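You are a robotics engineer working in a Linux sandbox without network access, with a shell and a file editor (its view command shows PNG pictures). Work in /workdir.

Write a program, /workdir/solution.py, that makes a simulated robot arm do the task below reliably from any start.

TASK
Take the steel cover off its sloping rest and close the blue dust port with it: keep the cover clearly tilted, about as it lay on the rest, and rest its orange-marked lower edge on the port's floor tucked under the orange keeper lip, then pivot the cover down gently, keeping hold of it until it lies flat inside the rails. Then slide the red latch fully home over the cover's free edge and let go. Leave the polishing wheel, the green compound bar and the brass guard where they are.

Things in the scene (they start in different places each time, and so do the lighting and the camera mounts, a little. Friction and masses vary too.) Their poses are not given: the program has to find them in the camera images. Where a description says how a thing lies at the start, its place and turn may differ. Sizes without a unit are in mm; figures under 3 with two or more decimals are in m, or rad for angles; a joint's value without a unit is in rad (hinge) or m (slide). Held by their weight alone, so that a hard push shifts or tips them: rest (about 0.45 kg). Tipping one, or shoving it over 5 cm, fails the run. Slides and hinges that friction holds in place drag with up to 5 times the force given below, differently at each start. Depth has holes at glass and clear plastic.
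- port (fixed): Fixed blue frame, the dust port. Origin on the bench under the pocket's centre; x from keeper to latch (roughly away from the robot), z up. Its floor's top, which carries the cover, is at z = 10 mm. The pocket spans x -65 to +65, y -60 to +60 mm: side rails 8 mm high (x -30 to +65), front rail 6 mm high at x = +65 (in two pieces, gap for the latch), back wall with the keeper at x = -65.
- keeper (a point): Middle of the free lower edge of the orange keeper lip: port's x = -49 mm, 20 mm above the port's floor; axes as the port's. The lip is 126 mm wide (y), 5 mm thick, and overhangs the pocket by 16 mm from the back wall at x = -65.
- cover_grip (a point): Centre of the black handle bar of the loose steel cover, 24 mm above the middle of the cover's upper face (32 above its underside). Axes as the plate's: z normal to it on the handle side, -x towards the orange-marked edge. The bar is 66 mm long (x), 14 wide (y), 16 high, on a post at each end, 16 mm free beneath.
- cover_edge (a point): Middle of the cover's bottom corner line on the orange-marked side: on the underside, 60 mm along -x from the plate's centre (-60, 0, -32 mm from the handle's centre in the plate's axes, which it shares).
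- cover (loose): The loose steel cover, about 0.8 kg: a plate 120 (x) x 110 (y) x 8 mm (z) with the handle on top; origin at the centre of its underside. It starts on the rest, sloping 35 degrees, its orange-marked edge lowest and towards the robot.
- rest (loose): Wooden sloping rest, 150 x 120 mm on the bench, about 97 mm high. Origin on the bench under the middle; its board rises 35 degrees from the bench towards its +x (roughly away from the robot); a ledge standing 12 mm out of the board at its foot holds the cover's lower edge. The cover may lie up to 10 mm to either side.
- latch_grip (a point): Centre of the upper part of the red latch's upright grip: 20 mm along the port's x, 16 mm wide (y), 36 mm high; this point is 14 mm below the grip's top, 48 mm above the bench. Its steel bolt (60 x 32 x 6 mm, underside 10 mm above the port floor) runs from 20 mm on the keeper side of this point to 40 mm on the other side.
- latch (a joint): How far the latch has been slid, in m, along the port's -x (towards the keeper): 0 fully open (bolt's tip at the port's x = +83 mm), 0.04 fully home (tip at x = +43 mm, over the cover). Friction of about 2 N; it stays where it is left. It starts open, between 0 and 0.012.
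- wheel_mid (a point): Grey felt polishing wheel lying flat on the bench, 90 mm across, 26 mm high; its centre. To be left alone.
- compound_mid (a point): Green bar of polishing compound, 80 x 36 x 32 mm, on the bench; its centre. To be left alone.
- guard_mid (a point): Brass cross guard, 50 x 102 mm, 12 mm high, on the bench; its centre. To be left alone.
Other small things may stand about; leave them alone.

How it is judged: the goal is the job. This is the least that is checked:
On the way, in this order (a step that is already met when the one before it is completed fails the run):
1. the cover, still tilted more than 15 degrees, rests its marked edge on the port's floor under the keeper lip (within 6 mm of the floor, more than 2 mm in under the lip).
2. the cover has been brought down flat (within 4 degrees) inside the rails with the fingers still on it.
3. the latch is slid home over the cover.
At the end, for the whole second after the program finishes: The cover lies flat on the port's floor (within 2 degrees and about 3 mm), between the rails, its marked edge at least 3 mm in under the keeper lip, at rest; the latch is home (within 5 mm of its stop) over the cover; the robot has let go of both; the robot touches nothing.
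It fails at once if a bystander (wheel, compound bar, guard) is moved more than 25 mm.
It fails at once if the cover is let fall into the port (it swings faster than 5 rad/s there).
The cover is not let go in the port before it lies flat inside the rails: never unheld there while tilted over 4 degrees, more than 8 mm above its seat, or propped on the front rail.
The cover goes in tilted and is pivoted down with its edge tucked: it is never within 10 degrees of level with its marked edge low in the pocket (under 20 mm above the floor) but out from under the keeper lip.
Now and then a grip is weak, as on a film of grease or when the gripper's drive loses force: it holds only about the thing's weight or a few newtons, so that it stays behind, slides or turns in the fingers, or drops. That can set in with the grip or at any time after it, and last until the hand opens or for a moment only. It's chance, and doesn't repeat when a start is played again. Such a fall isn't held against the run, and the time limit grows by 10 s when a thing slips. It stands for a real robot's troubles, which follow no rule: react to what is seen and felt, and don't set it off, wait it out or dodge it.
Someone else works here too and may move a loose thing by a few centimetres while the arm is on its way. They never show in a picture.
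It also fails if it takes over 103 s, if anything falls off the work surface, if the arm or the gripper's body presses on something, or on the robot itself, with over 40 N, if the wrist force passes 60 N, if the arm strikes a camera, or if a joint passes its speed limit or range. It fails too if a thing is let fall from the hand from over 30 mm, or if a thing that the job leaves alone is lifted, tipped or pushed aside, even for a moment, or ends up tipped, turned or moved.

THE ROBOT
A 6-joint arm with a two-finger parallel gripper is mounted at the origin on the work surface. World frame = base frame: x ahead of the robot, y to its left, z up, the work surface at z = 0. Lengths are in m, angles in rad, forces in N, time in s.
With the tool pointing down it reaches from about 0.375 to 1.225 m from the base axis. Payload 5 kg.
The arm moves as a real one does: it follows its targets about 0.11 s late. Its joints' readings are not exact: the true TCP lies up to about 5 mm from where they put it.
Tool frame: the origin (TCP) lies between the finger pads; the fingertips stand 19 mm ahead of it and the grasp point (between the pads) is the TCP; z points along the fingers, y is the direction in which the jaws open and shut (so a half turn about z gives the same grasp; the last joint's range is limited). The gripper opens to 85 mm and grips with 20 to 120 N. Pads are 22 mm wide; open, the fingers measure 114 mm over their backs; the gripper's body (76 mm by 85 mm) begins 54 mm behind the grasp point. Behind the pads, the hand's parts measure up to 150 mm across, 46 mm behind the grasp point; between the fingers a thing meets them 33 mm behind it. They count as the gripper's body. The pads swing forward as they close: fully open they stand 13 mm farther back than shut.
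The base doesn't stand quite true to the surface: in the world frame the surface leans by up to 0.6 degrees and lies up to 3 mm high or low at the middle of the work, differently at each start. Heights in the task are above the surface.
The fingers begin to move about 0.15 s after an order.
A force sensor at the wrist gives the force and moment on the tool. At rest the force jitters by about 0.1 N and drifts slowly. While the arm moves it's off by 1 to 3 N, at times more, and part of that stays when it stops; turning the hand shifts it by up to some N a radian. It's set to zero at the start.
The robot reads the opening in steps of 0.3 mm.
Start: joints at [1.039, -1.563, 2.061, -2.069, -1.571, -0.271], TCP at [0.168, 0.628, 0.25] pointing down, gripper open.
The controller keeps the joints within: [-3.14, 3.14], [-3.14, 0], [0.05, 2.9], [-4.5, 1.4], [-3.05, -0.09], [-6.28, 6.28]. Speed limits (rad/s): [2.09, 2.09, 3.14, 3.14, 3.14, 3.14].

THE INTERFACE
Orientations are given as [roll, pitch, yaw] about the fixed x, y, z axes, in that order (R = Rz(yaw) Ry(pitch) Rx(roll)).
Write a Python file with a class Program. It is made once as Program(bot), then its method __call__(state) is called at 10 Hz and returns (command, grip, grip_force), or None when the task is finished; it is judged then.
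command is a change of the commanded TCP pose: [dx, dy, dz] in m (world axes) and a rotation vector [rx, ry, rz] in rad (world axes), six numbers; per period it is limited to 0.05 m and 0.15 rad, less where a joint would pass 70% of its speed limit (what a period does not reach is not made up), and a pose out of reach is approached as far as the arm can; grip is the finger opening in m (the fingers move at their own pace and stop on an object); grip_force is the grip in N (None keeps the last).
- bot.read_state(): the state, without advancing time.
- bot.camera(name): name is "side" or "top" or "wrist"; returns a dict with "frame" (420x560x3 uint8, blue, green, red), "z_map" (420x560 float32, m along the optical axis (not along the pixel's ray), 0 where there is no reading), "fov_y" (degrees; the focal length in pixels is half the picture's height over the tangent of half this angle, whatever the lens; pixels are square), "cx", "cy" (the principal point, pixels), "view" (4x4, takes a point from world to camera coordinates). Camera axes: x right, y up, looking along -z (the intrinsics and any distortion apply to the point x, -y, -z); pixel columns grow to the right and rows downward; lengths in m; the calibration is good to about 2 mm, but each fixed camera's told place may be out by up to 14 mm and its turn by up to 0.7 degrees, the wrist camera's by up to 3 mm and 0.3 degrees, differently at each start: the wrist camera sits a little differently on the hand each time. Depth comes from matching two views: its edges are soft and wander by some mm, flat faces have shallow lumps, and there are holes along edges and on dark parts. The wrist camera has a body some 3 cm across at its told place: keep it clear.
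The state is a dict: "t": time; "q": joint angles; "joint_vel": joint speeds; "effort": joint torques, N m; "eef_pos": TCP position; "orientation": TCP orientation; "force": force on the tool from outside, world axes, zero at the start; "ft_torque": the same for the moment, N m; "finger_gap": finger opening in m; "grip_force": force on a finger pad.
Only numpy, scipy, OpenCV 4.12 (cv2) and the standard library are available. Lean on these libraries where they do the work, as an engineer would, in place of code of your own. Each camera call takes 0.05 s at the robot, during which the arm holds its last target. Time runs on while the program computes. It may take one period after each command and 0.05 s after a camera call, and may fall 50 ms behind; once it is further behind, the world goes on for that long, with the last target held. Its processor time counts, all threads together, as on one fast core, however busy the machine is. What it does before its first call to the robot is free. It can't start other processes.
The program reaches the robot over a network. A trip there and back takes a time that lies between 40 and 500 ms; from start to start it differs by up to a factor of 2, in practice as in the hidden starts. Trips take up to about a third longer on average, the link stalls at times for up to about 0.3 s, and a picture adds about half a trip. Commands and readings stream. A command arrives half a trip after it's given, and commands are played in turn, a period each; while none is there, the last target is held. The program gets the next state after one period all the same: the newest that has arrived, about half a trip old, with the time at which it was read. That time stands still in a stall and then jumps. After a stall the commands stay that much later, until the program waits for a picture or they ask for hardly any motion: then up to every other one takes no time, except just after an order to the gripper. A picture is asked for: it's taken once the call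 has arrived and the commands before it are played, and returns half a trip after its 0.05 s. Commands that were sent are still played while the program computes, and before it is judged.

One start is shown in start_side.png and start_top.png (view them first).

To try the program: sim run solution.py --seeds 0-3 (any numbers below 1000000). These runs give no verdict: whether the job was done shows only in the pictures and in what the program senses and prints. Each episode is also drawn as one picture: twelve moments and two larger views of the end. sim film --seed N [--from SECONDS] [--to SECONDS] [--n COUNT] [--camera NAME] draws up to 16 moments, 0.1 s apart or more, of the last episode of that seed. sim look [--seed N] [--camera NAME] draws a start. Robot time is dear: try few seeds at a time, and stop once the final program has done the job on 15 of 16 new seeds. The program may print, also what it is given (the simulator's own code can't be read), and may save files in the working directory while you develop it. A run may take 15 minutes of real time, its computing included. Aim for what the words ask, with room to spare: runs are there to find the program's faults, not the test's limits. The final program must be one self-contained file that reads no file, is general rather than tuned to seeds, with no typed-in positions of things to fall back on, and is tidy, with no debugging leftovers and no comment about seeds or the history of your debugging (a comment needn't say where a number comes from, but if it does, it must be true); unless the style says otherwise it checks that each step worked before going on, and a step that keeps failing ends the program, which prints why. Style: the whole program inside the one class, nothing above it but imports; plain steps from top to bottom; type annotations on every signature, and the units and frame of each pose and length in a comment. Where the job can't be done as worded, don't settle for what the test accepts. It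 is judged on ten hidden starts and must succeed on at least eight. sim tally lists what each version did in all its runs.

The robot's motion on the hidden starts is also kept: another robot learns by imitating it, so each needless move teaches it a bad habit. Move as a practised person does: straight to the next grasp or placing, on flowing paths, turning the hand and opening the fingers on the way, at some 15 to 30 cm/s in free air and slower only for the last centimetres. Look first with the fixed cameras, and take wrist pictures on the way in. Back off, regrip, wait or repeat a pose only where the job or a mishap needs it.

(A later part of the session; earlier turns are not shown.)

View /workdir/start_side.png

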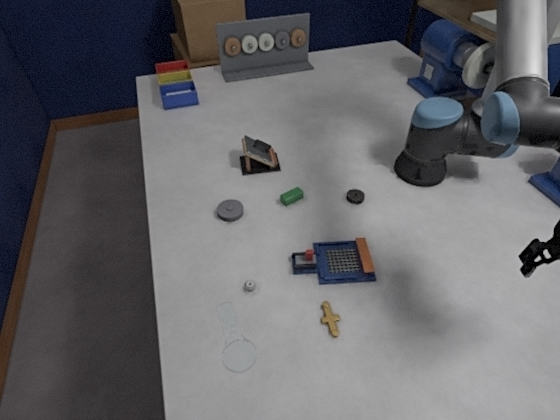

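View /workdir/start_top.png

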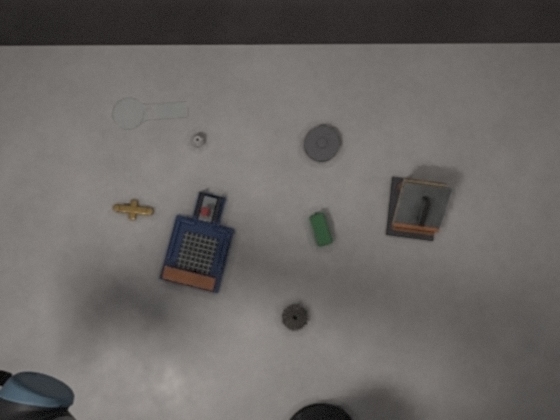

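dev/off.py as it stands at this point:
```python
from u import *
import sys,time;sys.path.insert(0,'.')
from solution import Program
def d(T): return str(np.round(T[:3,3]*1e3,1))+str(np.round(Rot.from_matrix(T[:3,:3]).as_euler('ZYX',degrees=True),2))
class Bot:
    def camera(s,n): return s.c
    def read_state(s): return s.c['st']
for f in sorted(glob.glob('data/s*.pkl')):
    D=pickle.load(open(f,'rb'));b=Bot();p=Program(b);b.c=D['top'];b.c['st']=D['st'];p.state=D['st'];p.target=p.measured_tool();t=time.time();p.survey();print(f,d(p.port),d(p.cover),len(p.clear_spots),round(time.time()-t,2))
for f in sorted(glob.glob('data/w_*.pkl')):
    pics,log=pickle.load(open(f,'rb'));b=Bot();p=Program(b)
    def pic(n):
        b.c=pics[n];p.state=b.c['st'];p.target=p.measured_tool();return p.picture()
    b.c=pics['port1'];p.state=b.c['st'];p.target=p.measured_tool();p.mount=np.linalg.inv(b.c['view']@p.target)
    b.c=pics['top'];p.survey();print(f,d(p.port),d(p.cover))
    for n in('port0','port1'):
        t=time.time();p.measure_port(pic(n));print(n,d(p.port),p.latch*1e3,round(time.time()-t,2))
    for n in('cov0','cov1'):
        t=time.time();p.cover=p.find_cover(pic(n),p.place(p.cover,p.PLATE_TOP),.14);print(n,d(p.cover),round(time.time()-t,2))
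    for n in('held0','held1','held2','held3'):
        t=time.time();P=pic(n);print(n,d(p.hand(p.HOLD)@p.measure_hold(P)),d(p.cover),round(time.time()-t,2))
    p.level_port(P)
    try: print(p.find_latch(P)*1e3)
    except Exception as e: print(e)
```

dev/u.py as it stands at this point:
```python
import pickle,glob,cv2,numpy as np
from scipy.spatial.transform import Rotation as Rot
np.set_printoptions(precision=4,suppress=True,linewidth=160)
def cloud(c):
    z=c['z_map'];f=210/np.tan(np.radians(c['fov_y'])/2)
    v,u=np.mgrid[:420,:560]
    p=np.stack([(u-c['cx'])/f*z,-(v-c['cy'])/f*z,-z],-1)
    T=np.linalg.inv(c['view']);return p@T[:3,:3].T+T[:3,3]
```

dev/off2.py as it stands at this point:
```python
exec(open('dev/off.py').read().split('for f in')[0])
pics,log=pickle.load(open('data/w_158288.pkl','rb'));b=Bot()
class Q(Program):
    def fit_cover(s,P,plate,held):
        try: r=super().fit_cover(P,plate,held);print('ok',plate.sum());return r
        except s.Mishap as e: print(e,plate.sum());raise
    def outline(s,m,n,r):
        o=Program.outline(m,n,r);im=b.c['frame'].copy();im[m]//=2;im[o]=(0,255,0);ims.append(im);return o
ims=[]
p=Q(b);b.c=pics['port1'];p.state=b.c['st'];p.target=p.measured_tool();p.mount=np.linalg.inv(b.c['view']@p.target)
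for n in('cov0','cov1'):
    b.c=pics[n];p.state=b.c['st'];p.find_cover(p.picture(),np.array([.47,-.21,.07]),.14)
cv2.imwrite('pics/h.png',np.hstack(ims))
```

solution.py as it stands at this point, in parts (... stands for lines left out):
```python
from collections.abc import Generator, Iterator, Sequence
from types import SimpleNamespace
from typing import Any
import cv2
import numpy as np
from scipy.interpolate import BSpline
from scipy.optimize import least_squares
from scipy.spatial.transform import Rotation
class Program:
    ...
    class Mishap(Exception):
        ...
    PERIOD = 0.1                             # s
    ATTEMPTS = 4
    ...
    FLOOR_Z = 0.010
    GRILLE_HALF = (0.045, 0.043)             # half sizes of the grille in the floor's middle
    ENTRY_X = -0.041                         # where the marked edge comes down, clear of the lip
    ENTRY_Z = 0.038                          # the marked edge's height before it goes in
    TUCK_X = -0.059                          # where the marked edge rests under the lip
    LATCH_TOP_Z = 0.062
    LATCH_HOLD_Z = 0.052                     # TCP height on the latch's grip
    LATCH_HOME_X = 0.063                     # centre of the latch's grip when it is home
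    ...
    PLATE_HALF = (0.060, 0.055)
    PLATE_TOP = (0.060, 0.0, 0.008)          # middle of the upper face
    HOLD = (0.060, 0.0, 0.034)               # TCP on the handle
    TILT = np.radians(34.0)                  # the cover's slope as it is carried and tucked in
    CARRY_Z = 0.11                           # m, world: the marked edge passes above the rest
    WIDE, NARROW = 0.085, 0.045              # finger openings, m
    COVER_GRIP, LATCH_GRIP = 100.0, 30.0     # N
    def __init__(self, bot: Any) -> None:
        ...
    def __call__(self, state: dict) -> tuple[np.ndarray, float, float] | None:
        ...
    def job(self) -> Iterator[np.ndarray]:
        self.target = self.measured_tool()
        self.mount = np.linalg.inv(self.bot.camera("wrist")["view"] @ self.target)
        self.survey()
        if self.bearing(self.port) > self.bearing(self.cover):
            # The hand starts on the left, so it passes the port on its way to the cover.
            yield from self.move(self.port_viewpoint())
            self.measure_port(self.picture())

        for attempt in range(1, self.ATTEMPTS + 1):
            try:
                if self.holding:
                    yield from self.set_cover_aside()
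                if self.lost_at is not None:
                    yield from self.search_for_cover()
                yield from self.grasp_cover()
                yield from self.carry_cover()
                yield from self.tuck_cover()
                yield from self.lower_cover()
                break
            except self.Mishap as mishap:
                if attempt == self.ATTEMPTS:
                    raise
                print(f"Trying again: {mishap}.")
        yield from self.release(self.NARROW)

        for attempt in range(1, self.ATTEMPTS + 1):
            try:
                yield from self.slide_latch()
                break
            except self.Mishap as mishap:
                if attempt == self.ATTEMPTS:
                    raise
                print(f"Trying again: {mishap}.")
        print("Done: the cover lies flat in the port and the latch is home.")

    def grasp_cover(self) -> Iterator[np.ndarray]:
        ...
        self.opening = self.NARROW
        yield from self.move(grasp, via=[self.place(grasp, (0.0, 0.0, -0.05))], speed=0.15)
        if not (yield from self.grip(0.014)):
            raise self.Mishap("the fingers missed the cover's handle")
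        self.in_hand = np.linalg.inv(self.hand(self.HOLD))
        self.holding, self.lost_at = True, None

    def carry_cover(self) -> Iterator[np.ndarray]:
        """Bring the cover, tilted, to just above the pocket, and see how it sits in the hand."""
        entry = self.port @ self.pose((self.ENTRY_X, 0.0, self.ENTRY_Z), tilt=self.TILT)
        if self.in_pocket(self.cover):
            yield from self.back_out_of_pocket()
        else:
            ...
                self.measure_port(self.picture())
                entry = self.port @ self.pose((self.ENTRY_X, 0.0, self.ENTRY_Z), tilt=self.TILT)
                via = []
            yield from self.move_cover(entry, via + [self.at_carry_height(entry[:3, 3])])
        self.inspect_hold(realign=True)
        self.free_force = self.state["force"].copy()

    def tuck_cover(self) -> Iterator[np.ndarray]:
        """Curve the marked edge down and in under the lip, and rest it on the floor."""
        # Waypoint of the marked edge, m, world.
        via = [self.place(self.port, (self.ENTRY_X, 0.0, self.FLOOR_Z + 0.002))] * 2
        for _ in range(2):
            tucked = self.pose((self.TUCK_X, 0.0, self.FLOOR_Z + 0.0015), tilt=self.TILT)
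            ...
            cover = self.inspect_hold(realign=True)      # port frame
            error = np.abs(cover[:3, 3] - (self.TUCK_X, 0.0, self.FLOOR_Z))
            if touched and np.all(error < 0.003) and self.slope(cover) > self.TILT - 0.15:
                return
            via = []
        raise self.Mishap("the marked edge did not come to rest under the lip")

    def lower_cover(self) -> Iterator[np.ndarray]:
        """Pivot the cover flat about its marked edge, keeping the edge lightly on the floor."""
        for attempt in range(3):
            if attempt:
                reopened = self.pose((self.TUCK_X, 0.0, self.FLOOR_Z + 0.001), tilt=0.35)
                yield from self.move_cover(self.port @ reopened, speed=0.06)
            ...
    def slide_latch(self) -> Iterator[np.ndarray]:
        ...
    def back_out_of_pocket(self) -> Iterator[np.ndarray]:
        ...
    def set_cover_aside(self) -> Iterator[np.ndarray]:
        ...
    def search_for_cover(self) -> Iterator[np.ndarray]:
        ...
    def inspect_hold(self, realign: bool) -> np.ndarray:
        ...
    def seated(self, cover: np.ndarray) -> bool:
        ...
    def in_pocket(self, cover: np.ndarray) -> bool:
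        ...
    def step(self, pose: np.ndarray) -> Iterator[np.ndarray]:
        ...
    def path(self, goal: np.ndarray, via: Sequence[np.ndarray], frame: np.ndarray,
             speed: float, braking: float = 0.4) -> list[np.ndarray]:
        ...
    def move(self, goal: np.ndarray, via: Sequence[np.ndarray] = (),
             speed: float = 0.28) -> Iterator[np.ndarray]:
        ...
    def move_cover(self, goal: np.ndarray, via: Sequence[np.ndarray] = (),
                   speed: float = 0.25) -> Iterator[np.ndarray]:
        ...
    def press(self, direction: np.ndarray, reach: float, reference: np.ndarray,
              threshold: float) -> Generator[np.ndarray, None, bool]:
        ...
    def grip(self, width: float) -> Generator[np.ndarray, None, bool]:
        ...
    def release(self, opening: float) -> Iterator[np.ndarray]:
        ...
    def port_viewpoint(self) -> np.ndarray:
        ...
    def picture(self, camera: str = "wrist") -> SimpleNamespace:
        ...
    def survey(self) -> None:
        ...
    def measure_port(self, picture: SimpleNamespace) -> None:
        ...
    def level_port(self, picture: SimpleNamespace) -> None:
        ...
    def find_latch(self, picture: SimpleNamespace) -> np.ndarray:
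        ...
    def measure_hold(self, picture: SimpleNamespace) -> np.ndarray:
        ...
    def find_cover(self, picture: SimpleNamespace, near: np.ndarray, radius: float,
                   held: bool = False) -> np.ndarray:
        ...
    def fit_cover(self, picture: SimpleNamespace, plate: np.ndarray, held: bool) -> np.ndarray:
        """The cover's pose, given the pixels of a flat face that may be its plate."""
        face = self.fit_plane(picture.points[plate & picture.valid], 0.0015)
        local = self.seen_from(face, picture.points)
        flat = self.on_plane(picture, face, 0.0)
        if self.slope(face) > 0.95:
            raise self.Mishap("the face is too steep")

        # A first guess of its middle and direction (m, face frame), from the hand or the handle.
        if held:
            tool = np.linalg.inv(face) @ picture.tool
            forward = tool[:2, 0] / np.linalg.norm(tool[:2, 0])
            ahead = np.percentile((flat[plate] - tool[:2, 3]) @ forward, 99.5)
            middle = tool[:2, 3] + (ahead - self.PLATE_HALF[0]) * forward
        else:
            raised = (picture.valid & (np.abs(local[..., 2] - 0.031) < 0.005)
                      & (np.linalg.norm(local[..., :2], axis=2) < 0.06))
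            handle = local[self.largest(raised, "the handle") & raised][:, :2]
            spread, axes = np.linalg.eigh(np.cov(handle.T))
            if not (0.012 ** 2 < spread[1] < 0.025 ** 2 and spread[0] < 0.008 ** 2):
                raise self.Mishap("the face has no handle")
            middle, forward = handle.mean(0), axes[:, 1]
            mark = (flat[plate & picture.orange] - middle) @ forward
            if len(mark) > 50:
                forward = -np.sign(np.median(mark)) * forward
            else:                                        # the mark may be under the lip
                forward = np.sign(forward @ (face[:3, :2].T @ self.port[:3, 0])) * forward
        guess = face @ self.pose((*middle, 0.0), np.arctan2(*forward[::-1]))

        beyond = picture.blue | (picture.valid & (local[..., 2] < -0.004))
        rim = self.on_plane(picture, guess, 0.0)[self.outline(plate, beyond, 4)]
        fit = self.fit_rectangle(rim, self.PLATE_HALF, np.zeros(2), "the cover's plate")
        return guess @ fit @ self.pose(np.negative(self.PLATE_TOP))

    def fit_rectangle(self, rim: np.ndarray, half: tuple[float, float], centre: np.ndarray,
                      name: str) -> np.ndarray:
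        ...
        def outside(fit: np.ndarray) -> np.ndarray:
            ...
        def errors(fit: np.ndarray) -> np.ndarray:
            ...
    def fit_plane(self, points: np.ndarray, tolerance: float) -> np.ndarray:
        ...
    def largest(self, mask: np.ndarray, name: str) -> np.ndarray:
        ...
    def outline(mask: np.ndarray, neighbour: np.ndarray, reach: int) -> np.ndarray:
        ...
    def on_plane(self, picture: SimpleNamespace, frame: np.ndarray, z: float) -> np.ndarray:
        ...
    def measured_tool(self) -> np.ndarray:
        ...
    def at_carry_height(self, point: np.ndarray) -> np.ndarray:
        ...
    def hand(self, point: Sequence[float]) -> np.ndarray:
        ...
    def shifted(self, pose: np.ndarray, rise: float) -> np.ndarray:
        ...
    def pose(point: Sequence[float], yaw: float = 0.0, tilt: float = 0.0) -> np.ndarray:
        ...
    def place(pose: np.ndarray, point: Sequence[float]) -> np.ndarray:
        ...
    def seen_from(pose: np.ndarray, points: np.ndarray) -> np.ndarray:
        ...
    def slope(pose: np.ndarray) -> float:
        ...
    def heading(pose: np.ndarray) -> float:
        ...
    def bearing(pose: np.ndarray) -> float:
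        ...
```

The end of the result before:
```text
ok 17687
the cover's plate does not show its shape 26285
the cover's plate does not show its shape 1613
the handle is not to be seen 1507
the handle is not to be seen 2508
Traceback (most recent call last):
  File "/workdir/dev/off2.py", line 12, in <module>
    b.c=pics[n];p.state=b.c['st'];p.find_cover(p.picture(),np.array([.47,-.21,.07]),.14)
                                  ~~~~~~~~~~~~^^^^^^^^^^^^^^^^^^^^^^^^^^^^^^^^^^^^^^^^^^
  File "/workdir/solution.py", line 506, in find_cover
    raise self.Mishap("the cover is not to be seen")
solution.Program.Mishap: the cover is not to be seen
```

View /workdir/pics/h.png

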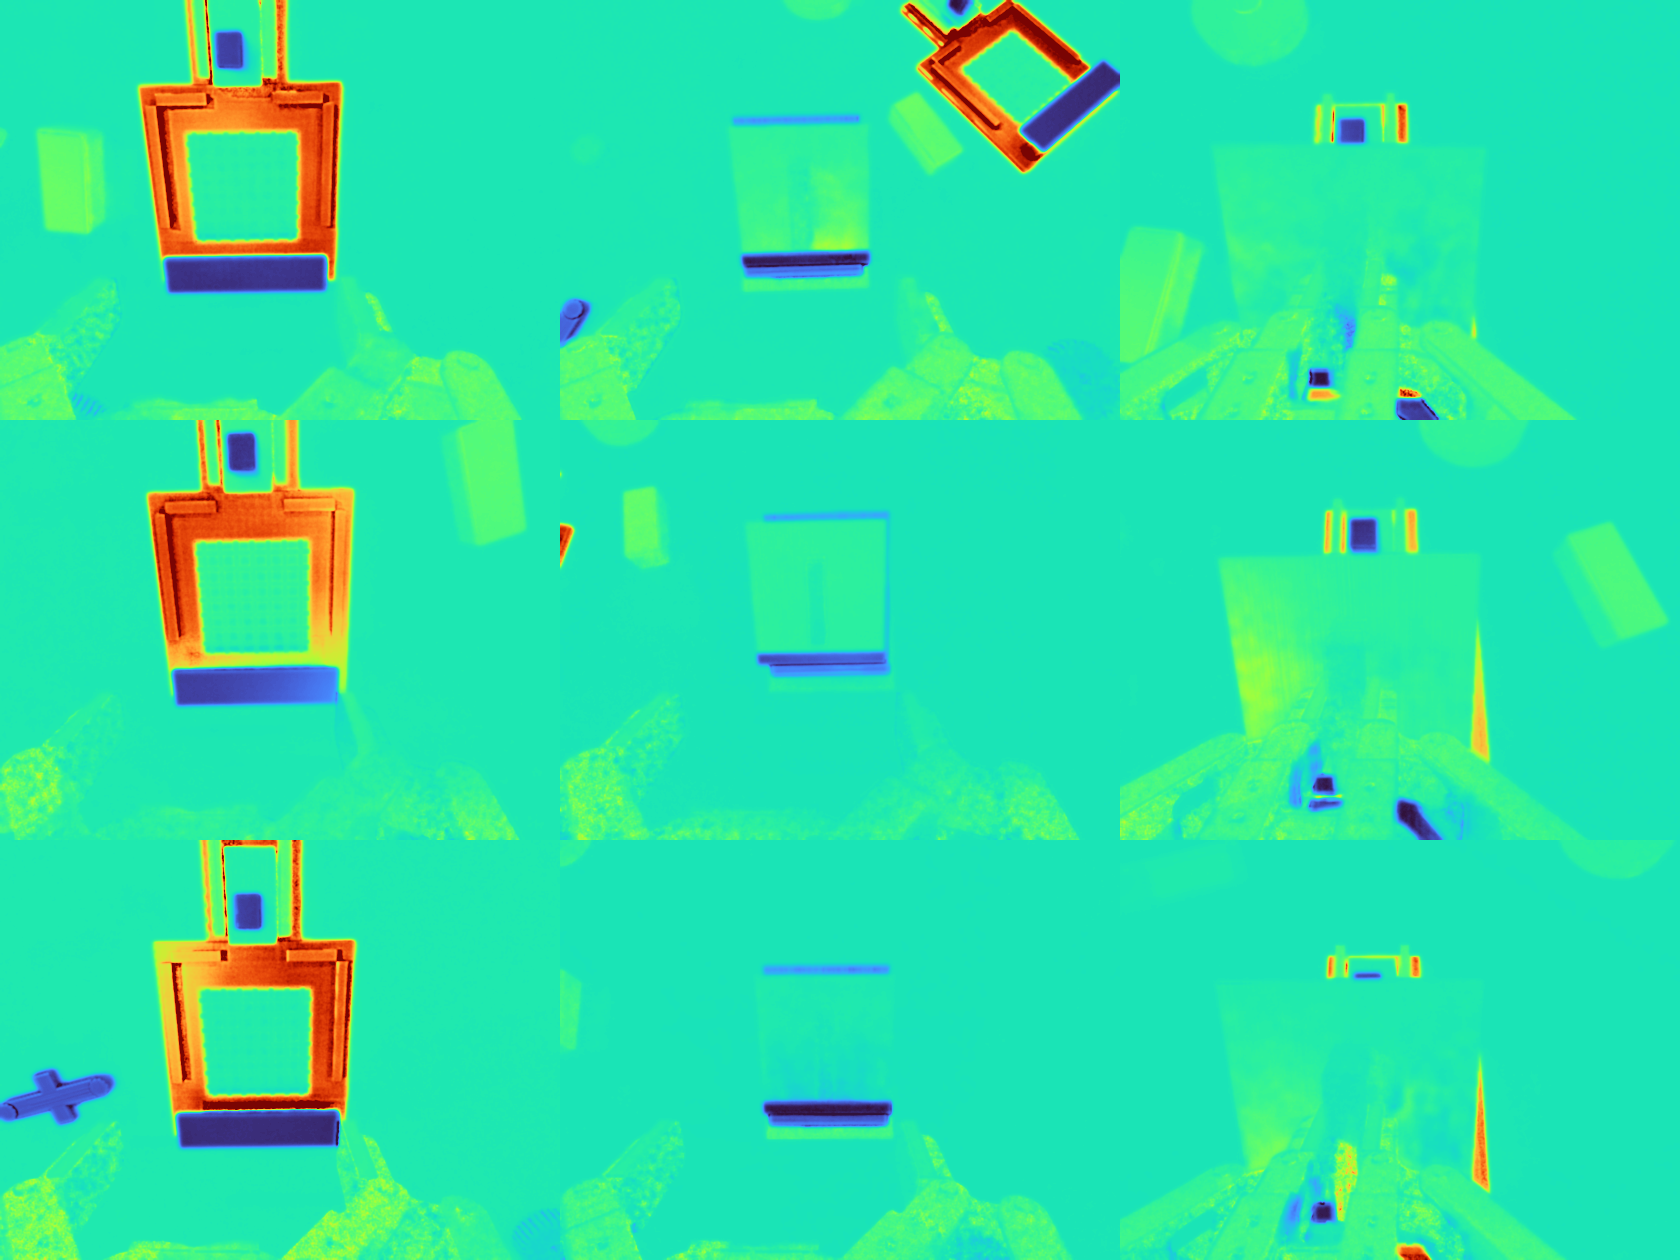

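```bash
cd /workdir; sed -i "s/    b.c=pics\[n\];p.state=b.c\['st'\];p.find_cover\(.*\)/    b.c=pics[n];p.state=b.c['st']\n    try: p.find_cover\1\n    except Exception: pass/; s/np.hstack(ims)/cv2.resize(np.hstack([i[80:350,130:370] for i in ims]),None,fx=2.5,fy=2.5)/" dev/off2.py; python3 dev/off2.py
```

View /workdir/pics/h.png

```text
ok 17687
the cover's plate does not show its shape 26285
the cover's plate does not show its shape 1613
the handle is not to be seen 1507
the handle is not to be seen 2508
```

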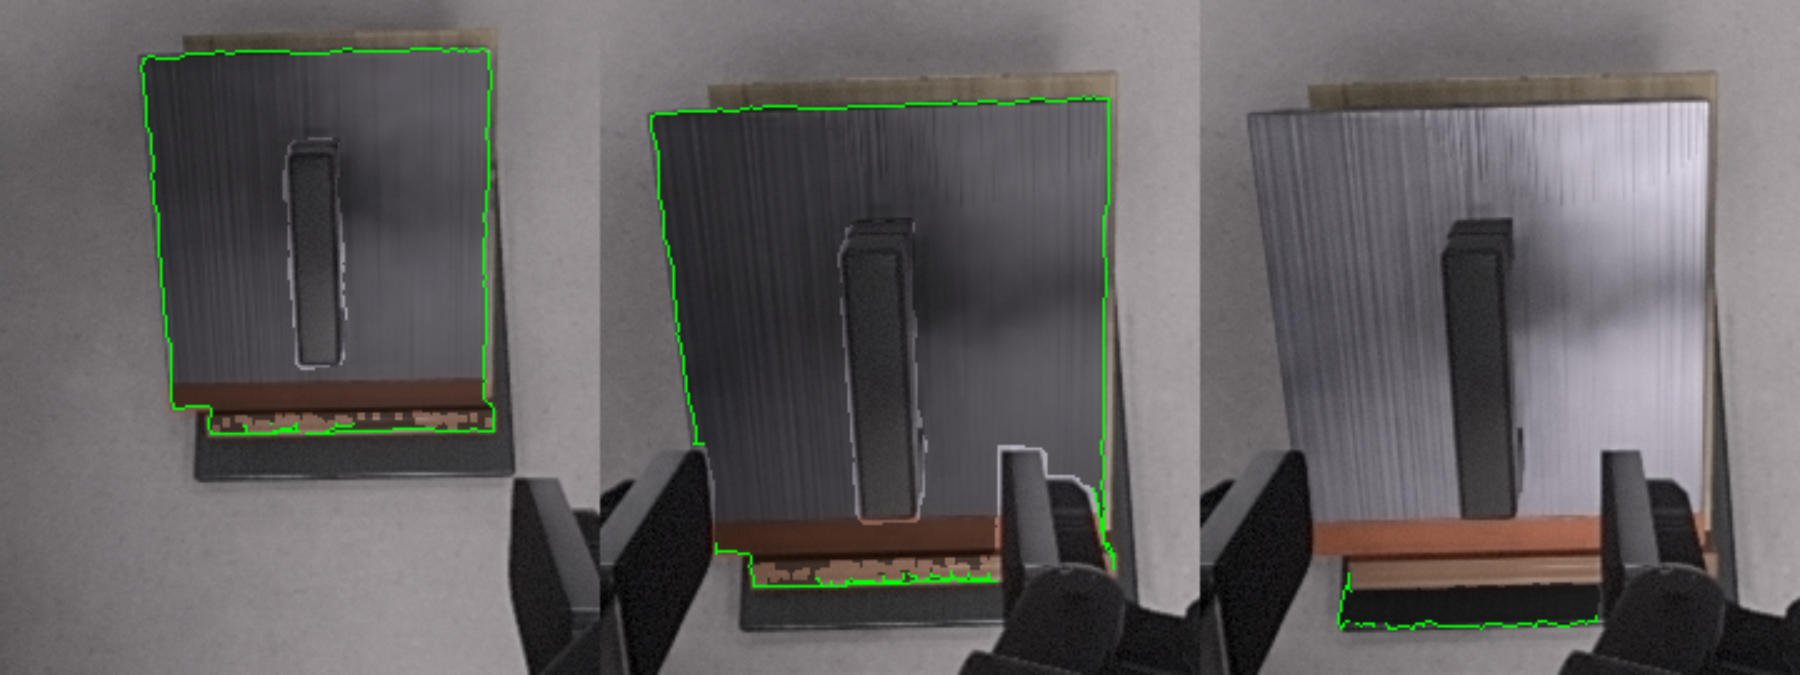

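```bash
cd /workdir; python3 - <<'E'
s=open('solution.py').read()
s=s.replace('''        if self.slope(face) > 0.95:
            raise self.Mishap("the face is too steep")
''','''        cells, *_ = np.histogram2d(*flat[plate].T, bins=40, range=[(-0.1, 0.1)] * 2)   # 5 mm each
        if self.slope(face) > 0.95 or np.count_nonzero(cells) < 160:
            raise self.Mishap("the face is too steep or too small")
''')
s=s.replace('''        fit = self.fit_rectangle(rim, self.PLATE_HALF''','''        rim = rim[rim[:, 0] > -0.045]                    # a ledge or the lip hides the marked end
        fit = self.fit_rectangle(rim, self.PLATE_HALF''')
open('solution.py','w').write(s)
E
OMP_NUM_THREADS=1 python3 dev/off.py | grep -E "cov|held1"
cat > dev/wrap.py <<'E'

import pickle,os,sys
np.set_printoptions(precision=1,suppress=True,linewidth=170)
def D(T): return str(np.round(T[:3,3]*1e3,1))+str(np.round(Rotation.from_matrix(T[:3,:3]).as_euler('ZYX',degrees=True),1))
Base=Program
class Cam:
    def __init__(s,b): s.b=b;s.pics=[]
    def read_state(s): return s.b.read_state()
    def camera(s,n):
        c=s.b.camera(n);s.pics.append((n,c,s.b.read_state()));return c
class Program(Base):
    def __init__(s,bot):
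        super().__init__(Cam(bot));s.log=[];s.phase=''
    def P(s,*a): print(f"{s.state['t']:5.1f}",*a)
    def inject(s,r): return r
    def __call__(s,st):
        try: r=super().__call__(st)
        except Exception:
            import traceback;print(traceback.format_exc());r=None
        s.log.append((st,s.target.copy(),s.phase,s.opening))
        if r is None:
            q=np.array([l[0]['q'] for l in s.log]);tag=int(abs(s.bot.pics[1][1]['view'][0,3])*1e7)%100000
            g=[l[0]['grip_force'] for l in s.log if l[2] in('carry_cover','tuck_cover','lower_cover')]
            print('tag',tag,'q3max %.2f'%q[:,2].max(),'gripmin %.0f'%min(g+[999]));pickle.dump((s.bot.pics,s.log),open(f'/workdir/data/r_{tag}.pkl','wb'));return None
        return s.inject(r)
    def survey(s): super().survey();s.P('top',D(s.port),D(s.cover))
    def measure_port(s,p): super().measure_port(p);s.P('port',D(s.port),s.latch*1e3)
    def find_cover(s,p,n,r,held=False):
        c=super().find_cover(p,n,r,held)
        if not held: s.P('cover',D(c),'in port',D(np.linalg.inv(s.port)@c),'latch',s.latch*1e3)
        return c
    def measure_hold(s,p):
        r=super().measure_hold(p);s.slip=s.hand(s.HOLD)@r;return r
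    def inspect_hold(s,realign):
        p0=s.port.copy();s.slip=np.eye(4)
        try: return super().inspect_hold(realign)
        finally: s.P(s.phase[:5],'cov',D(np.linalg.inv(s.port)@s.cover),'slip',D(s.slip),'dport',(np.linalg.inv(p0)@s.port)[:3,3]*1e3,'F',s.state['force']-s.free_force)
    def press(s,d,reach,ref,th):
        a=s.target.copy();r=yield from super().press(d,reach,ref,th);s.P(' press',r,'%.1f'%(np.linalg.norm(a[:3,3]-s.target[:3,3])*1e3));return r
for nm in 'grasp_cover carry_cover tuck_cover lower_cover slide_latch set_cover_aside search_for_cover'.split():
    def mk(nm):
        def f(s):
            s.phase=nm;s.t0=s.state['t'];yield from getattr(Base,nm)(s)
        return f
    setattr(Program,nm,mk(nm))
E
cat > dev/go.sh <<'E'
cd /workdir; cat solution.py dev/wrap.py $2 > dev/run.py; sim run dev/run.py --seeds $1
E
bash dev/go.sh 2-3
```

```text
cov0 [522.2 190.1  28.8][-34.76 -35.4    0.58] 0.05
cov1 [521.9 189.8  28. ][-34.91 -35.45   0.73] 0.05
held1 [-1.4 -0.2  2.4][-0.32 -0.42  0.1 ] [506.3 199.1 110.8][-34.04 -35.33   0.25] 0.04
cov0 [ 429.5 -203.8   31.6][ -5.76 -34.49  -1.09] 0.05
cov1 [ 430.5 -203.9   31.4][ -5.62 -34.54  -1.17] 0.05
held1 [ 1.4 -1.3 -4.3][ 0.79  0.49 -0.05] [ 413.9 -200.5  114.6][ -6.8  -34.43  -0.52] 0.04
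cov0 [ 397.1 -265.2   24.2][ -8.53 -34.83  -0.38] 0.05
cov1 [ 397.4 -265.1   23.5][ -8.03 -34.93  -0.6 ] 0.05
held1 [-0.1 -1.2 -0.6][ 0.3   0.15 -0.07] [ 380.1 -262.5  106.5][ -8.84 -34.77  -0.18] 0.04
seed 2: ran (28.2 s, 0.42 s of it while the program computed)
  peaks (forces smoothed over 0.04 s; joint_speed as a share of its limit): {'wrist_N': 46.59, 'joint_speed': 0.53}
  printed:
      0.8 top [575.5 281.    0. ][-15.1   0.    0. ] [ 410.2 -254.2   26.4][-10.3 -34.   -0. ]
      4.4 port [566.4 281.7   2.5][-13.6  -0.4   0.3] [96.4 -0.2 62. ]
      7.7 cover [ 397.5 -265.3   24.1][ -8.1 -34.9  -0.6] in port [ -35.3 -571.2   24.6][  5.7 -34.5  -0.8] latch [96.4 -0.2 62. ]
     13.3 carry cov [-41.6  -0.5  36.4][  0.  -33.8  -0. ] slip [-0.7 -0.8 -1.3][ 0.  0. -0.] dport [-0.  -0.7 -0.6] F [-1.6 -0.3 -9. ]
     15.2  press True 2.7
     15.7 tuck_ cov [-58.2   0.1  10.2][  0.1 -33.4  -0. ] slip [-1.2 -1.  -0.5][ 0.1  0.7 -0. ] dport [-0.7 -0.  -0.2] F [-1.3 -2.6 14.3]
     19.2  press True 2.1
     19.8 lower cov [-59.4   0.7   9.9][-0.2 -0.  -0. ] slip [-2.  -0.7 -0.5][-0.   0.8  0. ] dport [-0.  -0.   0.2] F [-5.1 -1.5 28.1]
     24.7  press True 5.1
     26.6 cover [507.3 293.7  11.5][-13.4  -0.3   0.4] in port [-59.5  -1.5  10.2][0.2 0.1 0. ] latch [65.1 -0.5 62. ]
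    Done: the cover lies flat in the port and the latch is home.
    tag 76728 q3max 2.82 gripmin 27
seed 3: stopped at 26.92 s: the force at the wrist passed 60 N (26.92 s, 0.3 s of it while the program computed)
  peaks (forces smoothed over 0.04 s; joint_speed as a share of its limit): {'wrist_N': 60.26, 'joint_speed': 0.32}
  printed:
      0.8 top [ 549.2 -115.1    0. ][5.8 0.  0. ] [519.9 180.8  27.3][-36.7 -34.    0. ]
      4.9 cover [522.  189.8  28.2][-34.7 -35.4   0.6] in port [  3.5 306.1  28.2][-40.5 -35.4   0.6] latch [0. 0. 0.]
      9.0 port [ 553.5 -113.4    3.4][ 3.4 -0.9 -0.4] [96.5  1.8 62. ]
     11.2 carry cov [-39.9   3.   39. ][  0.  -34.    0.1] slip [-1.  -0.7 -0.8][0.1 0.  0. ] dport [-2.2 -3.3 -2.9] F [ 0.2 -1.  -7.6]
     13.4  press True 3.0
     14.0 tuck_ cov [-58.   -0.5  10.3][ -0.  -33.3  -0. ] slip [-1.5 -0.6  0.3][0.  0.9 0.1] dport [-1.1  0.1 -0.3] F [ 0.1  3.6 18.1]
     17.5  press True 2.7
     18.2 lower cov [-59.2   0.   10.1][-0.1 -0.1  0. ] slip [-2.1 -0.1  0.2][-0.   0.8  0.5] dport [ 0.   0.  -0.4] F [-6.7  3.4 36.4]
     22.9  press True 4.8
    Trying again: the latch is not home.
seed 2 drawn, picture: /workdir/pics/film_13_2.png
seed 3 drawn, picture: /workdir/pics/film_13_3.png
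2 run
```

```bash
cd /workdir; ls data/r_*; cat > dev/lg.py <<'E'
from u import *
import sys
np.set_printoptions(precision=1)
pics,log=pickle.load(open(f'data/r_{sys.argv[1]}.pkl','rb'))
for st,T,ph,op in log:
    if float(sys.argv[2])<st['t']<float(sys.argv[3]): print('%.2f'%st['t'],ph[:5],T[:3,3]*1e3,(T[:3,3]-st['eef_pos'])*1e3,'F',st['force'],'gap %.1f %.0f op %.0f'%(st['finger_gap']*1e3,st['grip_force'],op*1e3))
a=[p[1]['frame'] for p in pics[2:]];a+=[a[0]*0]*(-len(a)%3)
cv2.imwrite('pics/h.png',np.vstack([np.hstack(a[i:i+3]) for i in range(0,len(a),3)]))
E
python3 dev/lg.py 76728 13 27
```

View /workdir/pics/h.png

View /workdir/pics/film_13_3.png

```text
data/r_76728.pkl
13.34 tuck_ [555.9 283.9  94.3] [ 0.9  0.3 -7.1] F [-1.6 -0.5 -8.8] gap 12.1 98 op 0
13.53 tuck_ [556.1 284.   89.4] [  1.1   0.3 -12. ] F [-1.6 -0.5 -8.8] gap 12.1 98 op 0
13.62 tuck_ [556.2 284.1  84.5] [  1.2   0.4 -16.8] F [-1.6 -0.4 -8.8] gap 12.1 98 op 0
13.67 tuck_ [556.4 284.2  79.7] [  1.3   0.5 -21.5] F [-1.6 -0.6 -8.1] gap 12.1 98 op 0
13.78 tuck_ [553.5 284.9  77.8] [ -1.7   1.2 -21.3] F [-1.7 -0.6 -8.6] gap 12.1 98 op 0
13.93 tuck_ [548.7 286.1  77.6] [ -6.6   2.3 -16.2] F [-1.5 -0.2 -8.6] gap 12.1 98 op 0
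14.02 tuck_ [543.9 287.2  77.4] [-11.5   3.3 -12. ] F [-1.8 -0.8 -8.9] gap 12.1 98 op 0
14.09 tuck_ [540.2 288.1  77.3] [-15.3   4.2  -8.5] F [-1.1 -0.6 -8.8] gap 12.1 98 op 0
14.18 tuck_ [538.9 288.5  77.3] [-16.8   4.4  -4.1] F [-0.9 -0.6 -9.4] gap 12.1 98 op 0
14.32 tuck_ [538.9 288.5  77. ] [-14.1   3.8  -0.6] F [-0.8 -0.2 -9.5] gap 12.1 98 op 0
14.43 tuck_ [538.9 288.5  76.7] [-9.5  2.6 -0.2] F [-1.2 -0.7 -9. ] gap 12.1 98 op 0
14.53 tuck_ [538.9 288.5  76.4] [-5.   1.5 -0.3] F [-2.1 -0.5 -9.4] gap 12.1 98 op 0
14.62 tuck_ [538.9 288.5  76.1] [-1.6  0.7 -0.5] F [-2.2 -0.1 -8.9] gap 12.1 98 op 0
14.71 tuck_ [538.9 288.5  75.8] [ 0.1  0.3 -0.7] F [-1.8 -0.2 -9. ] gap 12.1 98 op 0
14.82 tuck_ [538.9 288.5  75.5] [ 0.6  0.1 -0.8] F [-1.7 -0.5 -9.1] gap 12.1 98 op 0
14.92 tuck_ [538.9 288.5  75.2] [ 0.6  0.1 -0.8] F [-1.7 -0.5 -9.1] gap 12.1 98 op 0
15.02 tuck_ [538.9 288.5  74.9] [ 0.6  0.1 -0.8] F [-1.6 -0.5 -9. ] gap 12.1 98 op 0
15.11 tuck_ [538.9 288.5  74.6] [ 0.6  0.1 -0.9] F [-1.7 -0.4 -8.2] gap 12.1 98 op 0
15.22 lower [539.6 288.3  74.4] [ 1.2 -0.  -0.9] F [-1.7 -1.2 -5.1] gap 12.1 98 op 0
15.88 lower [541.2 287.9  73.6] [ 2.3 -0.5 -1.1] F [-3.  -2.9  5. ] gap 12.1 99 op 0
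16.00 lower [542.9 287.5  72.8] [ 4.  -0.9 -1.9] F [-3.2 -2.8  5. ] gap 12.1 99 op 0
16.12 lower [544.6 287.1  71.9] [ 5.6 -1.3 -2.8] F [-3.  -3.   5.2] gap 12.1 99 op 0
16.20 lower [546.3 286.6  70.9] [ 7.2 -1.7 -3.7] F [-3.  -2.8  5.3] gap 12.1 99 op 0
16.32 lower [547.9 286.2  69.9] [ 8.3 -2.  -4.5] F [-2.8 -2.4  4.4] gap 12.1 99 op 0
16.42 lower [549.5 285.9  68.9] [ 8.8 -2.1 -5. ] F [-2.  -2.9  3.8] gap 12.1 99 op 0
16.44 lower [551.  285.5  67.8] [10.  -2.4 -5.9] F [-2.1 -2.7  3. ] gap 12.1 99 op 0
16.53 lower [552.5 285.1  66.6] [10.  -2.4 -6.3] F [-2.1 -2.6  1.4] gap 12.1 99 op 0
16.72 lower [554.  284.7  65.3] [ 8.5 -2.  -5.9] F [-1.6 -1.7 -1.5] gap 12.1 98 op 0
16.79 lower [555.4 284.4  63.9] [ 8.7 -2.1 -6.4] F [-1.2 -1.4 -2.6] gap 12.1 98 op 0
16.79 lower [556.8 284.1  62.5] [10.1 -2.4 -7.8] F [-1.2 -1.4 -2.6] gap 12.1 98 op 0
16.99 lower [558.2 283.7  61.1] [ 8.4 -2.  -7.1] F [-0.6 -0.8 -4.9] gap 12.1 98 op 0
17.10 lower [559.5 283.4  59.5] [ 8.1 -1.9 -7.3] F [-0.6  0.  -6.2] gap 12.1 98 op 0
17.19 lower [560.7 283.1  58. ] [ 8.4 -1.9 -7.9] F [-1.5 -0.7 -5.7] gap 12.1 98 op 0
17.28 lower [561.9 282.8  56.5] [ 8.3 -1.9 -8.2] F [-1.  -0.5 -5.6] gap 12.1 98 op 0
17.37 lower [562.9 282.6  55.1] [ 8.1 -1.8 -8.5] F [-1.   0.  -6.3] gap 12.1 98 op 0
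17.43 lower [563.8 282.3  53.8] [ 8.1 -1.8 -8.9] F [-1.2 -0.6 -6.7] gap 12.1 98 op 0
17.59 lower [564.5 282.2  52.6] [ 6.7 -1.5 -7.7] F [-0.7 -0.6 -6.4] gap 12.1 98 op 0
17.64 lower [565.1 282.   51.6] [ 6.7 -1.5 -8. ] F [-1.5 -0.8 -6.4] gap 12.1 98 op 0
17.82 lower [565.7 281.9  50.7] [ 5.  -1.  -6.2] F [-0.9 -0.6 -6.7] gap 12.1 98 op 0
17.92 lower [566.1 281.8  50. ] [ 4.4 -0.9 -5.5] F [-1.3 -1.  -6.7] gap 12.1 98 op 0
18.02 lower [566.4 281.7  49.4] [ 3.7 -0.7 -4.8] F [-1.5 -1.2 -6.4] gap 12.1 98 op 0
18.03 lower [566.7 281.6  49. ] [ 3.8 -0.7 -5. ] F [-1.3 -1.1 -6.4] gap 12.1 98 op 0
18.22 lower [566.8 281.6  48.7] [ 2.6 -0.4 -3.2] F [-0.9 -0.7 -6.6] gap 12.1 98 op 0
18.31 lower [566.9 281.6  48.5] [ 2.1 -0.3 -2.4] F [-0.9 -0.5 -6.5] gap 12.1 98 op 0
18.35 lower [566.9 281.6  48.2] [ 1.9 -0.3 -2.3] F [-0.8 -0.9 -6.7] gap 12.1 98 op 0
18.50 lower [566.9 281.6  47.9] [ 1.2 -0.1 -1.5] F [-1.1 -0.4 -6.8] gap 12.1 98 op 0
18.61 lower [566.9 281.6  47.6] [ 0.9 -0.  -1.2] F [-1.3 -0.8 -6.6] gap 12.1 98 op 0
18.67 lower [566.9 281.6  47.3] [ 0.7  0.  -1.3] F [-1.  -0.9 -6.5] gap 12.1 98 op 0
18.78 lower [566.9 281.6  47. ] [ 0.6  0.1 -1.2] F [-1.  -0.7 -6.4] gap 12.1 98 op 0
18.91 lower [566.9 281.6  46.7] [ 0.4  0.1 -1.3] F [-0.9 -0.9 -5.7] gap 12.1 98 op 0
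18.97 lower [566.9 281.6  46.4] [ 0.4  0.1 -1.5] F [-0.9 -0.9 -4.6] gap 12.1 98 op 0
18.97 lower [566.9 281.6  46.4] [ 0.4  0.1 -1.5] F [-0.9 -0.9 -4.6] gap 12.1 98 op 0
19.21 lower [566.9 281.6  46.4] [ 0.2  0.1 -1. ] F [-1.5 -1.9  0.2] gap 12.1 99 op 45
19.89 lower [566.9 281.6  46.4] [-0.6 -0.2 -0.8] F [-6.9 -2.  18.9] gap 12.1 101 op 45
20.02 lower [566.9 281.6  46.4] [-0.6 -0.2 -0.8] F [-6.9 -1.9 19. ] gap 12.1 101 op 45
20.12 lower [566.9 281.6  46.4] [-0.6 -0.2 -0.8] F [-6.8 -2.  18.9] gap 12.1 101 op 45
20.22 lower [566.9 281.6  46.4] [-0.6 -0.2 -0.8] F [-7.  -2.  19.1] gap 12.1 101 op 45
20.29 lower [566.9 281.6  46.4] [-0.6 -0.2 -0.7] F [0.4 0.4 1.8] gap 13.7 27 op 45
20.43 slide [570.1 280.8  47.6] [ 3.2 -0.8  1.2] F [-1.5 -0.5  0.2] gap 33.0 0 op 45
20.52 slide [578.7 278.6  50.8] [11.7 -3.   4.4] F [-1.5 -0.6  0.1] gap 44.8 0 op 45
20.62 slide [592.8 275.1  55.4] [25.8 -6.5  9. ] F [-1.4 -0.6  0. ] gap 45.0 0 op 45
20.70 slide [611.2 270.4  60.2] [ 44.3 -11.1  13.8] F [-1.5 -0.5  0.1] gap 45.0 0 op 45
20.82 slide [628.6 266.1  62.7] [ 61.4 -15.4  16.2] F [-2.1 -0.3 -0.1] gap 45.0 0 op 45
20.90 slide [642.3 262.7  62.3] [ 73.3 -18.3  15.1] F [-2.7 -0.7 -0.1] gap 45.0 0 op 45
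20.98 slide [651.9 260.4  59.5] [ 78.5 -19.6  10.7] F [-1.7 -0.5  0.1] gap 45.0 0 op 45
21.12 slide [657.1 259.1  56.3] [ 66.2 -16.5   1.7] F [-2.4 -0.4  0. ] gap 45.0 0 op 45
21.19 slide [658.9 258.7  54.7] [ 56.7 -14.1  -3.1] F [-2.4 -0.2  0.3] gap 45.0 0 op 45
21.31 slide [658.9 258.7  54.7] [36.3 -9.1 -7. ] F [-1.1  0.4  0.7] gap 45.0 0 op 0
21.41 slide [658.9 258.7  54.7] [21.4 -5.3 -7.6] F [-0.6 -0.9  0.3] gap 45.0 0 op 0
21.51 slide [658.9 258.7  54.7] [10.5 -2.6 -5.8] F [-0.3 -0.6  0.2] gap 45.0 0 op 0
21.59 slide [658.9 258.7  54.7] [ 4.7 -1.1 -3.3] F [-1.1 -1.1 -0.1] gap 45.0 0 op 0
21.72 slide [658.9 258.7  54.7] [ 0.7 -0.1 -0.6] F [-1.4 -0.9  0.3] gap 45.0 0 op 0
21.80 slide [658.9 258.7  54.7] [ 0.1  0.  -0. ] F [-1.4 -0.7 -0.1] gap 44.5 0 op 0
21.90 slide [658.9 258.7  54.7] [0. 0. 0.] F [-1.5 -0.6 -0. ] gap 30.6 0 op 0
21.99 slide [658.9 258.7  54.7] [0. 0. 0.] F [-1.4 -0.6  0.1] gap 16.6 0 op 0
22.04 slide [656.2 259.3  54.6] [-2.7  0.8 -0.1] F [-4.6 -3.1  4.2] gap 15.5 32 op 0
22.18 slide [651.7 260.4  54.6] [-7.2  1.9 -0.1] F [-4.1 -3.   3.7] gap 15.5 32 op 0
22.25 slide [647.2 261.5  54.6] [-11.7   2.9  -0.2] F [-4.  -3.1  3.7] gap 15.5 32 op 0
22.42 slide [642.7 262.6  54.5] [-16.2   4.   -0.2] F [-3.9 -3.   3.6] gap 15.5 32 op 0
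22.50 slide [638.2 263.7  54.5] [-20.6   5.1  -0.2] F [-0.5 -3.4  0.6] gap 15.5 32 op 0
22.62 slide [633.7 264.8  54.5] [-23.2   5.7  -0.3] F [ 8.3 -2.5 -7.3] gap 15.5 31 op 0
22.70 slide [629.3 265.8  54.4] [-24.7   6.   -0.3] F [ 8.1 -1.9 -6.8] gap 15.5 31 op 0
22.77 slide [627.4 266.3  54.4] [-23.7   5.8  -0.4] F [ 7.7 -1.9 -6.9] gap 15.5 31 op 0
22.86 slide [627.1 266.4  54.4] [-20.8   5.   -0.3] F [ 8.1 -1.4 -7.3] gap 15.5 31 op 0
23.02 slide [626.8 266.4  54.4] [-14.6   3.5  -0.3] F [ 8.2 -1.  -6.3] gap 15.5 31 op 0
23.10 slide [626.5 266.5  54.4] [-11.2   2.6  -0.3] F [ 8.3 -0.9 -6.5] gap 15.5 31 op 0
23.22 slide [626.2 266.6  54.4] [-6.3  1.4 -0.3] F [ 8.6 -0.3 -6.2] gap 15.5 31 op 0
23.32 slide [626.  266.7  54.4] [-3.5  0.7 -0.3] F [ 8.  -0.2 -5.8] gap 15.5 31 op 0
23.42 slide [625.7 266.7  54.4] [-2.5  0.4 -0.3] F [ 8.1 -0.  -6. ] gap 15.5 31 op 0
23.48 slide [625.4 266.8  54.4] [-2.5  0.4 -0.3] F [ 8.1 -0.  -5.9] gap 15.5 31 op 0
23.57 slide [625.1 266.9  54.4] [-2.5  0.4 -0.3] F [ 8.3 -0.2 -5.9] gap 15.5 31 op 0
23.64 slide [624.8 266.9  54.4] [-2.5  0.5 -0.3] F [ 8.2 -0.  -6. ] gap 15.5 31 op 0
23.77 slide [624.5 267.   54.4] [-2.4  0.4 -0.3] F [ 8.3  0.1 -5.8] gap 15.5 31 op 0
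23.88 slide [624.2 267.1  54.4] [-2.4  0.4 -0.3] F [ 8.2 -0.  -5.8] gap 15.5 31 op 0
24.02 slide [623.9 267.1  54.4] [-2.3  0.4 -0.3] F [ 8.2  0.1 -5.9] gap 15.5 31 op 0
24.12 slide [623.6 267.2  54.4] [-2.3  0.4 -0.3] F [ 8.3  0.2 -5.8] gap 15.5 31 op 0
24.19 slide [623.3 267.3  54.4] [-2.4  0.4 -0.3] F [ 8.4  0.1 -5.7] gap 15.5 31 op 0
24.27 slide [623.  267.4  54.4] [-2.5  0.4 -0.3] F [ 8.4  0.2 -5.8] gap 15.5 31 op 0
24.41 slide [622.7 267.4  54.4] [-2.4  0.4 -0.3] F [ 8.3  0.2 -5.8] gap 15.5 31 op 0
24.48 slide [622.5 267.5  54.4] [-2.5  0.4 -0.3] F [ 8.3  0.2 -5.8] gap 15.5 31 op 0
24.58 slide [622.5 267.5  54.4] [-2.3  0.4 -0.3] F [ 14.3  -0.2 -11.6] gap 15.5 30 op 0
24.70 slide [622.5 267.5  54.4] [-2.2  0.4 -0.4] F [ 19.5  -0.4 -16.6] gap 15.5 30 op 45
24.82 slide [622.5 267.5  54.4] [-2.1  0.4 -0.4] F [ 24.8  -0.7 -21.6] gap 15.5 30 op 45
24.88 slide [622.5 267.5  54.4] [-2.1  0.3 -0.4] F [ 27.1  -0.8 -23.5] gap 15.5 30 op 45
25.00 slide [622.5 267.5  54.4] [-2.   0.3 -0.4] F [ 32.4  -0.9 -28.7] gap 15.5 30 op 45
25.06 slide [622.5 267.5  54.4] [-2.   0.3 -0.4] F [ 33.9  -1.1 -30.2] gap 15.5 30 op 45
25.20 slide [622.5 267.5  54.4] [-2.   0.3 -0.4] F [ 34.   -1.  -30.3] gap 15.5 30 op 45
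25.32 slide [622.5 267.5  57.4] [-0.3  0.1  3.1] F [-1.8 -0.6 -0.3] gap 27.6 0 op 45
25.40 slide [622.5 267.5  65.7] [-0.   0.  11.4] F [-1.4 -0.5  0.1] gap 39.9 0 op 45
25.51 slide [622.5 267.5  79.2] [-0.   0.  24.8] F [-1.5 -0.5  0.1] gap 45.0 0 op 45
25.59 slide [622.5 267.5  95.1] [-0.   0.  40.7] F [-1.5 -0.6  0. ] gap 45.0 0 op 45
25.72 slide [622.5 267.5 107.6] [ 0.   0.  53.2] F [-1.3 -0.6 -0.1] gap 45.0 0 op 45
25.82 slide [622.5 267.5 116.7] [ 0.1  0.  60.8] F [-1.3 -0.4 -0.6] gap 45.0 0 op 45
25.88 slide [622.5 267.5 122.3] [ 0.2  0.  63.4] F [-1.  -0.6 -0.8] gap 45.0 0 op 45
26.02 slide [622.5 267.5 124.4] [ 0.1  0.  51.7] F [-1.8 -0.5 -0.4] gap 45.0 0 op 45
26.10 slide [622.5 267.5 124.4] [ 0.1  0.  41.1] F [-1.7 -0.9  0.4] gap 45.0 0 op 45
```

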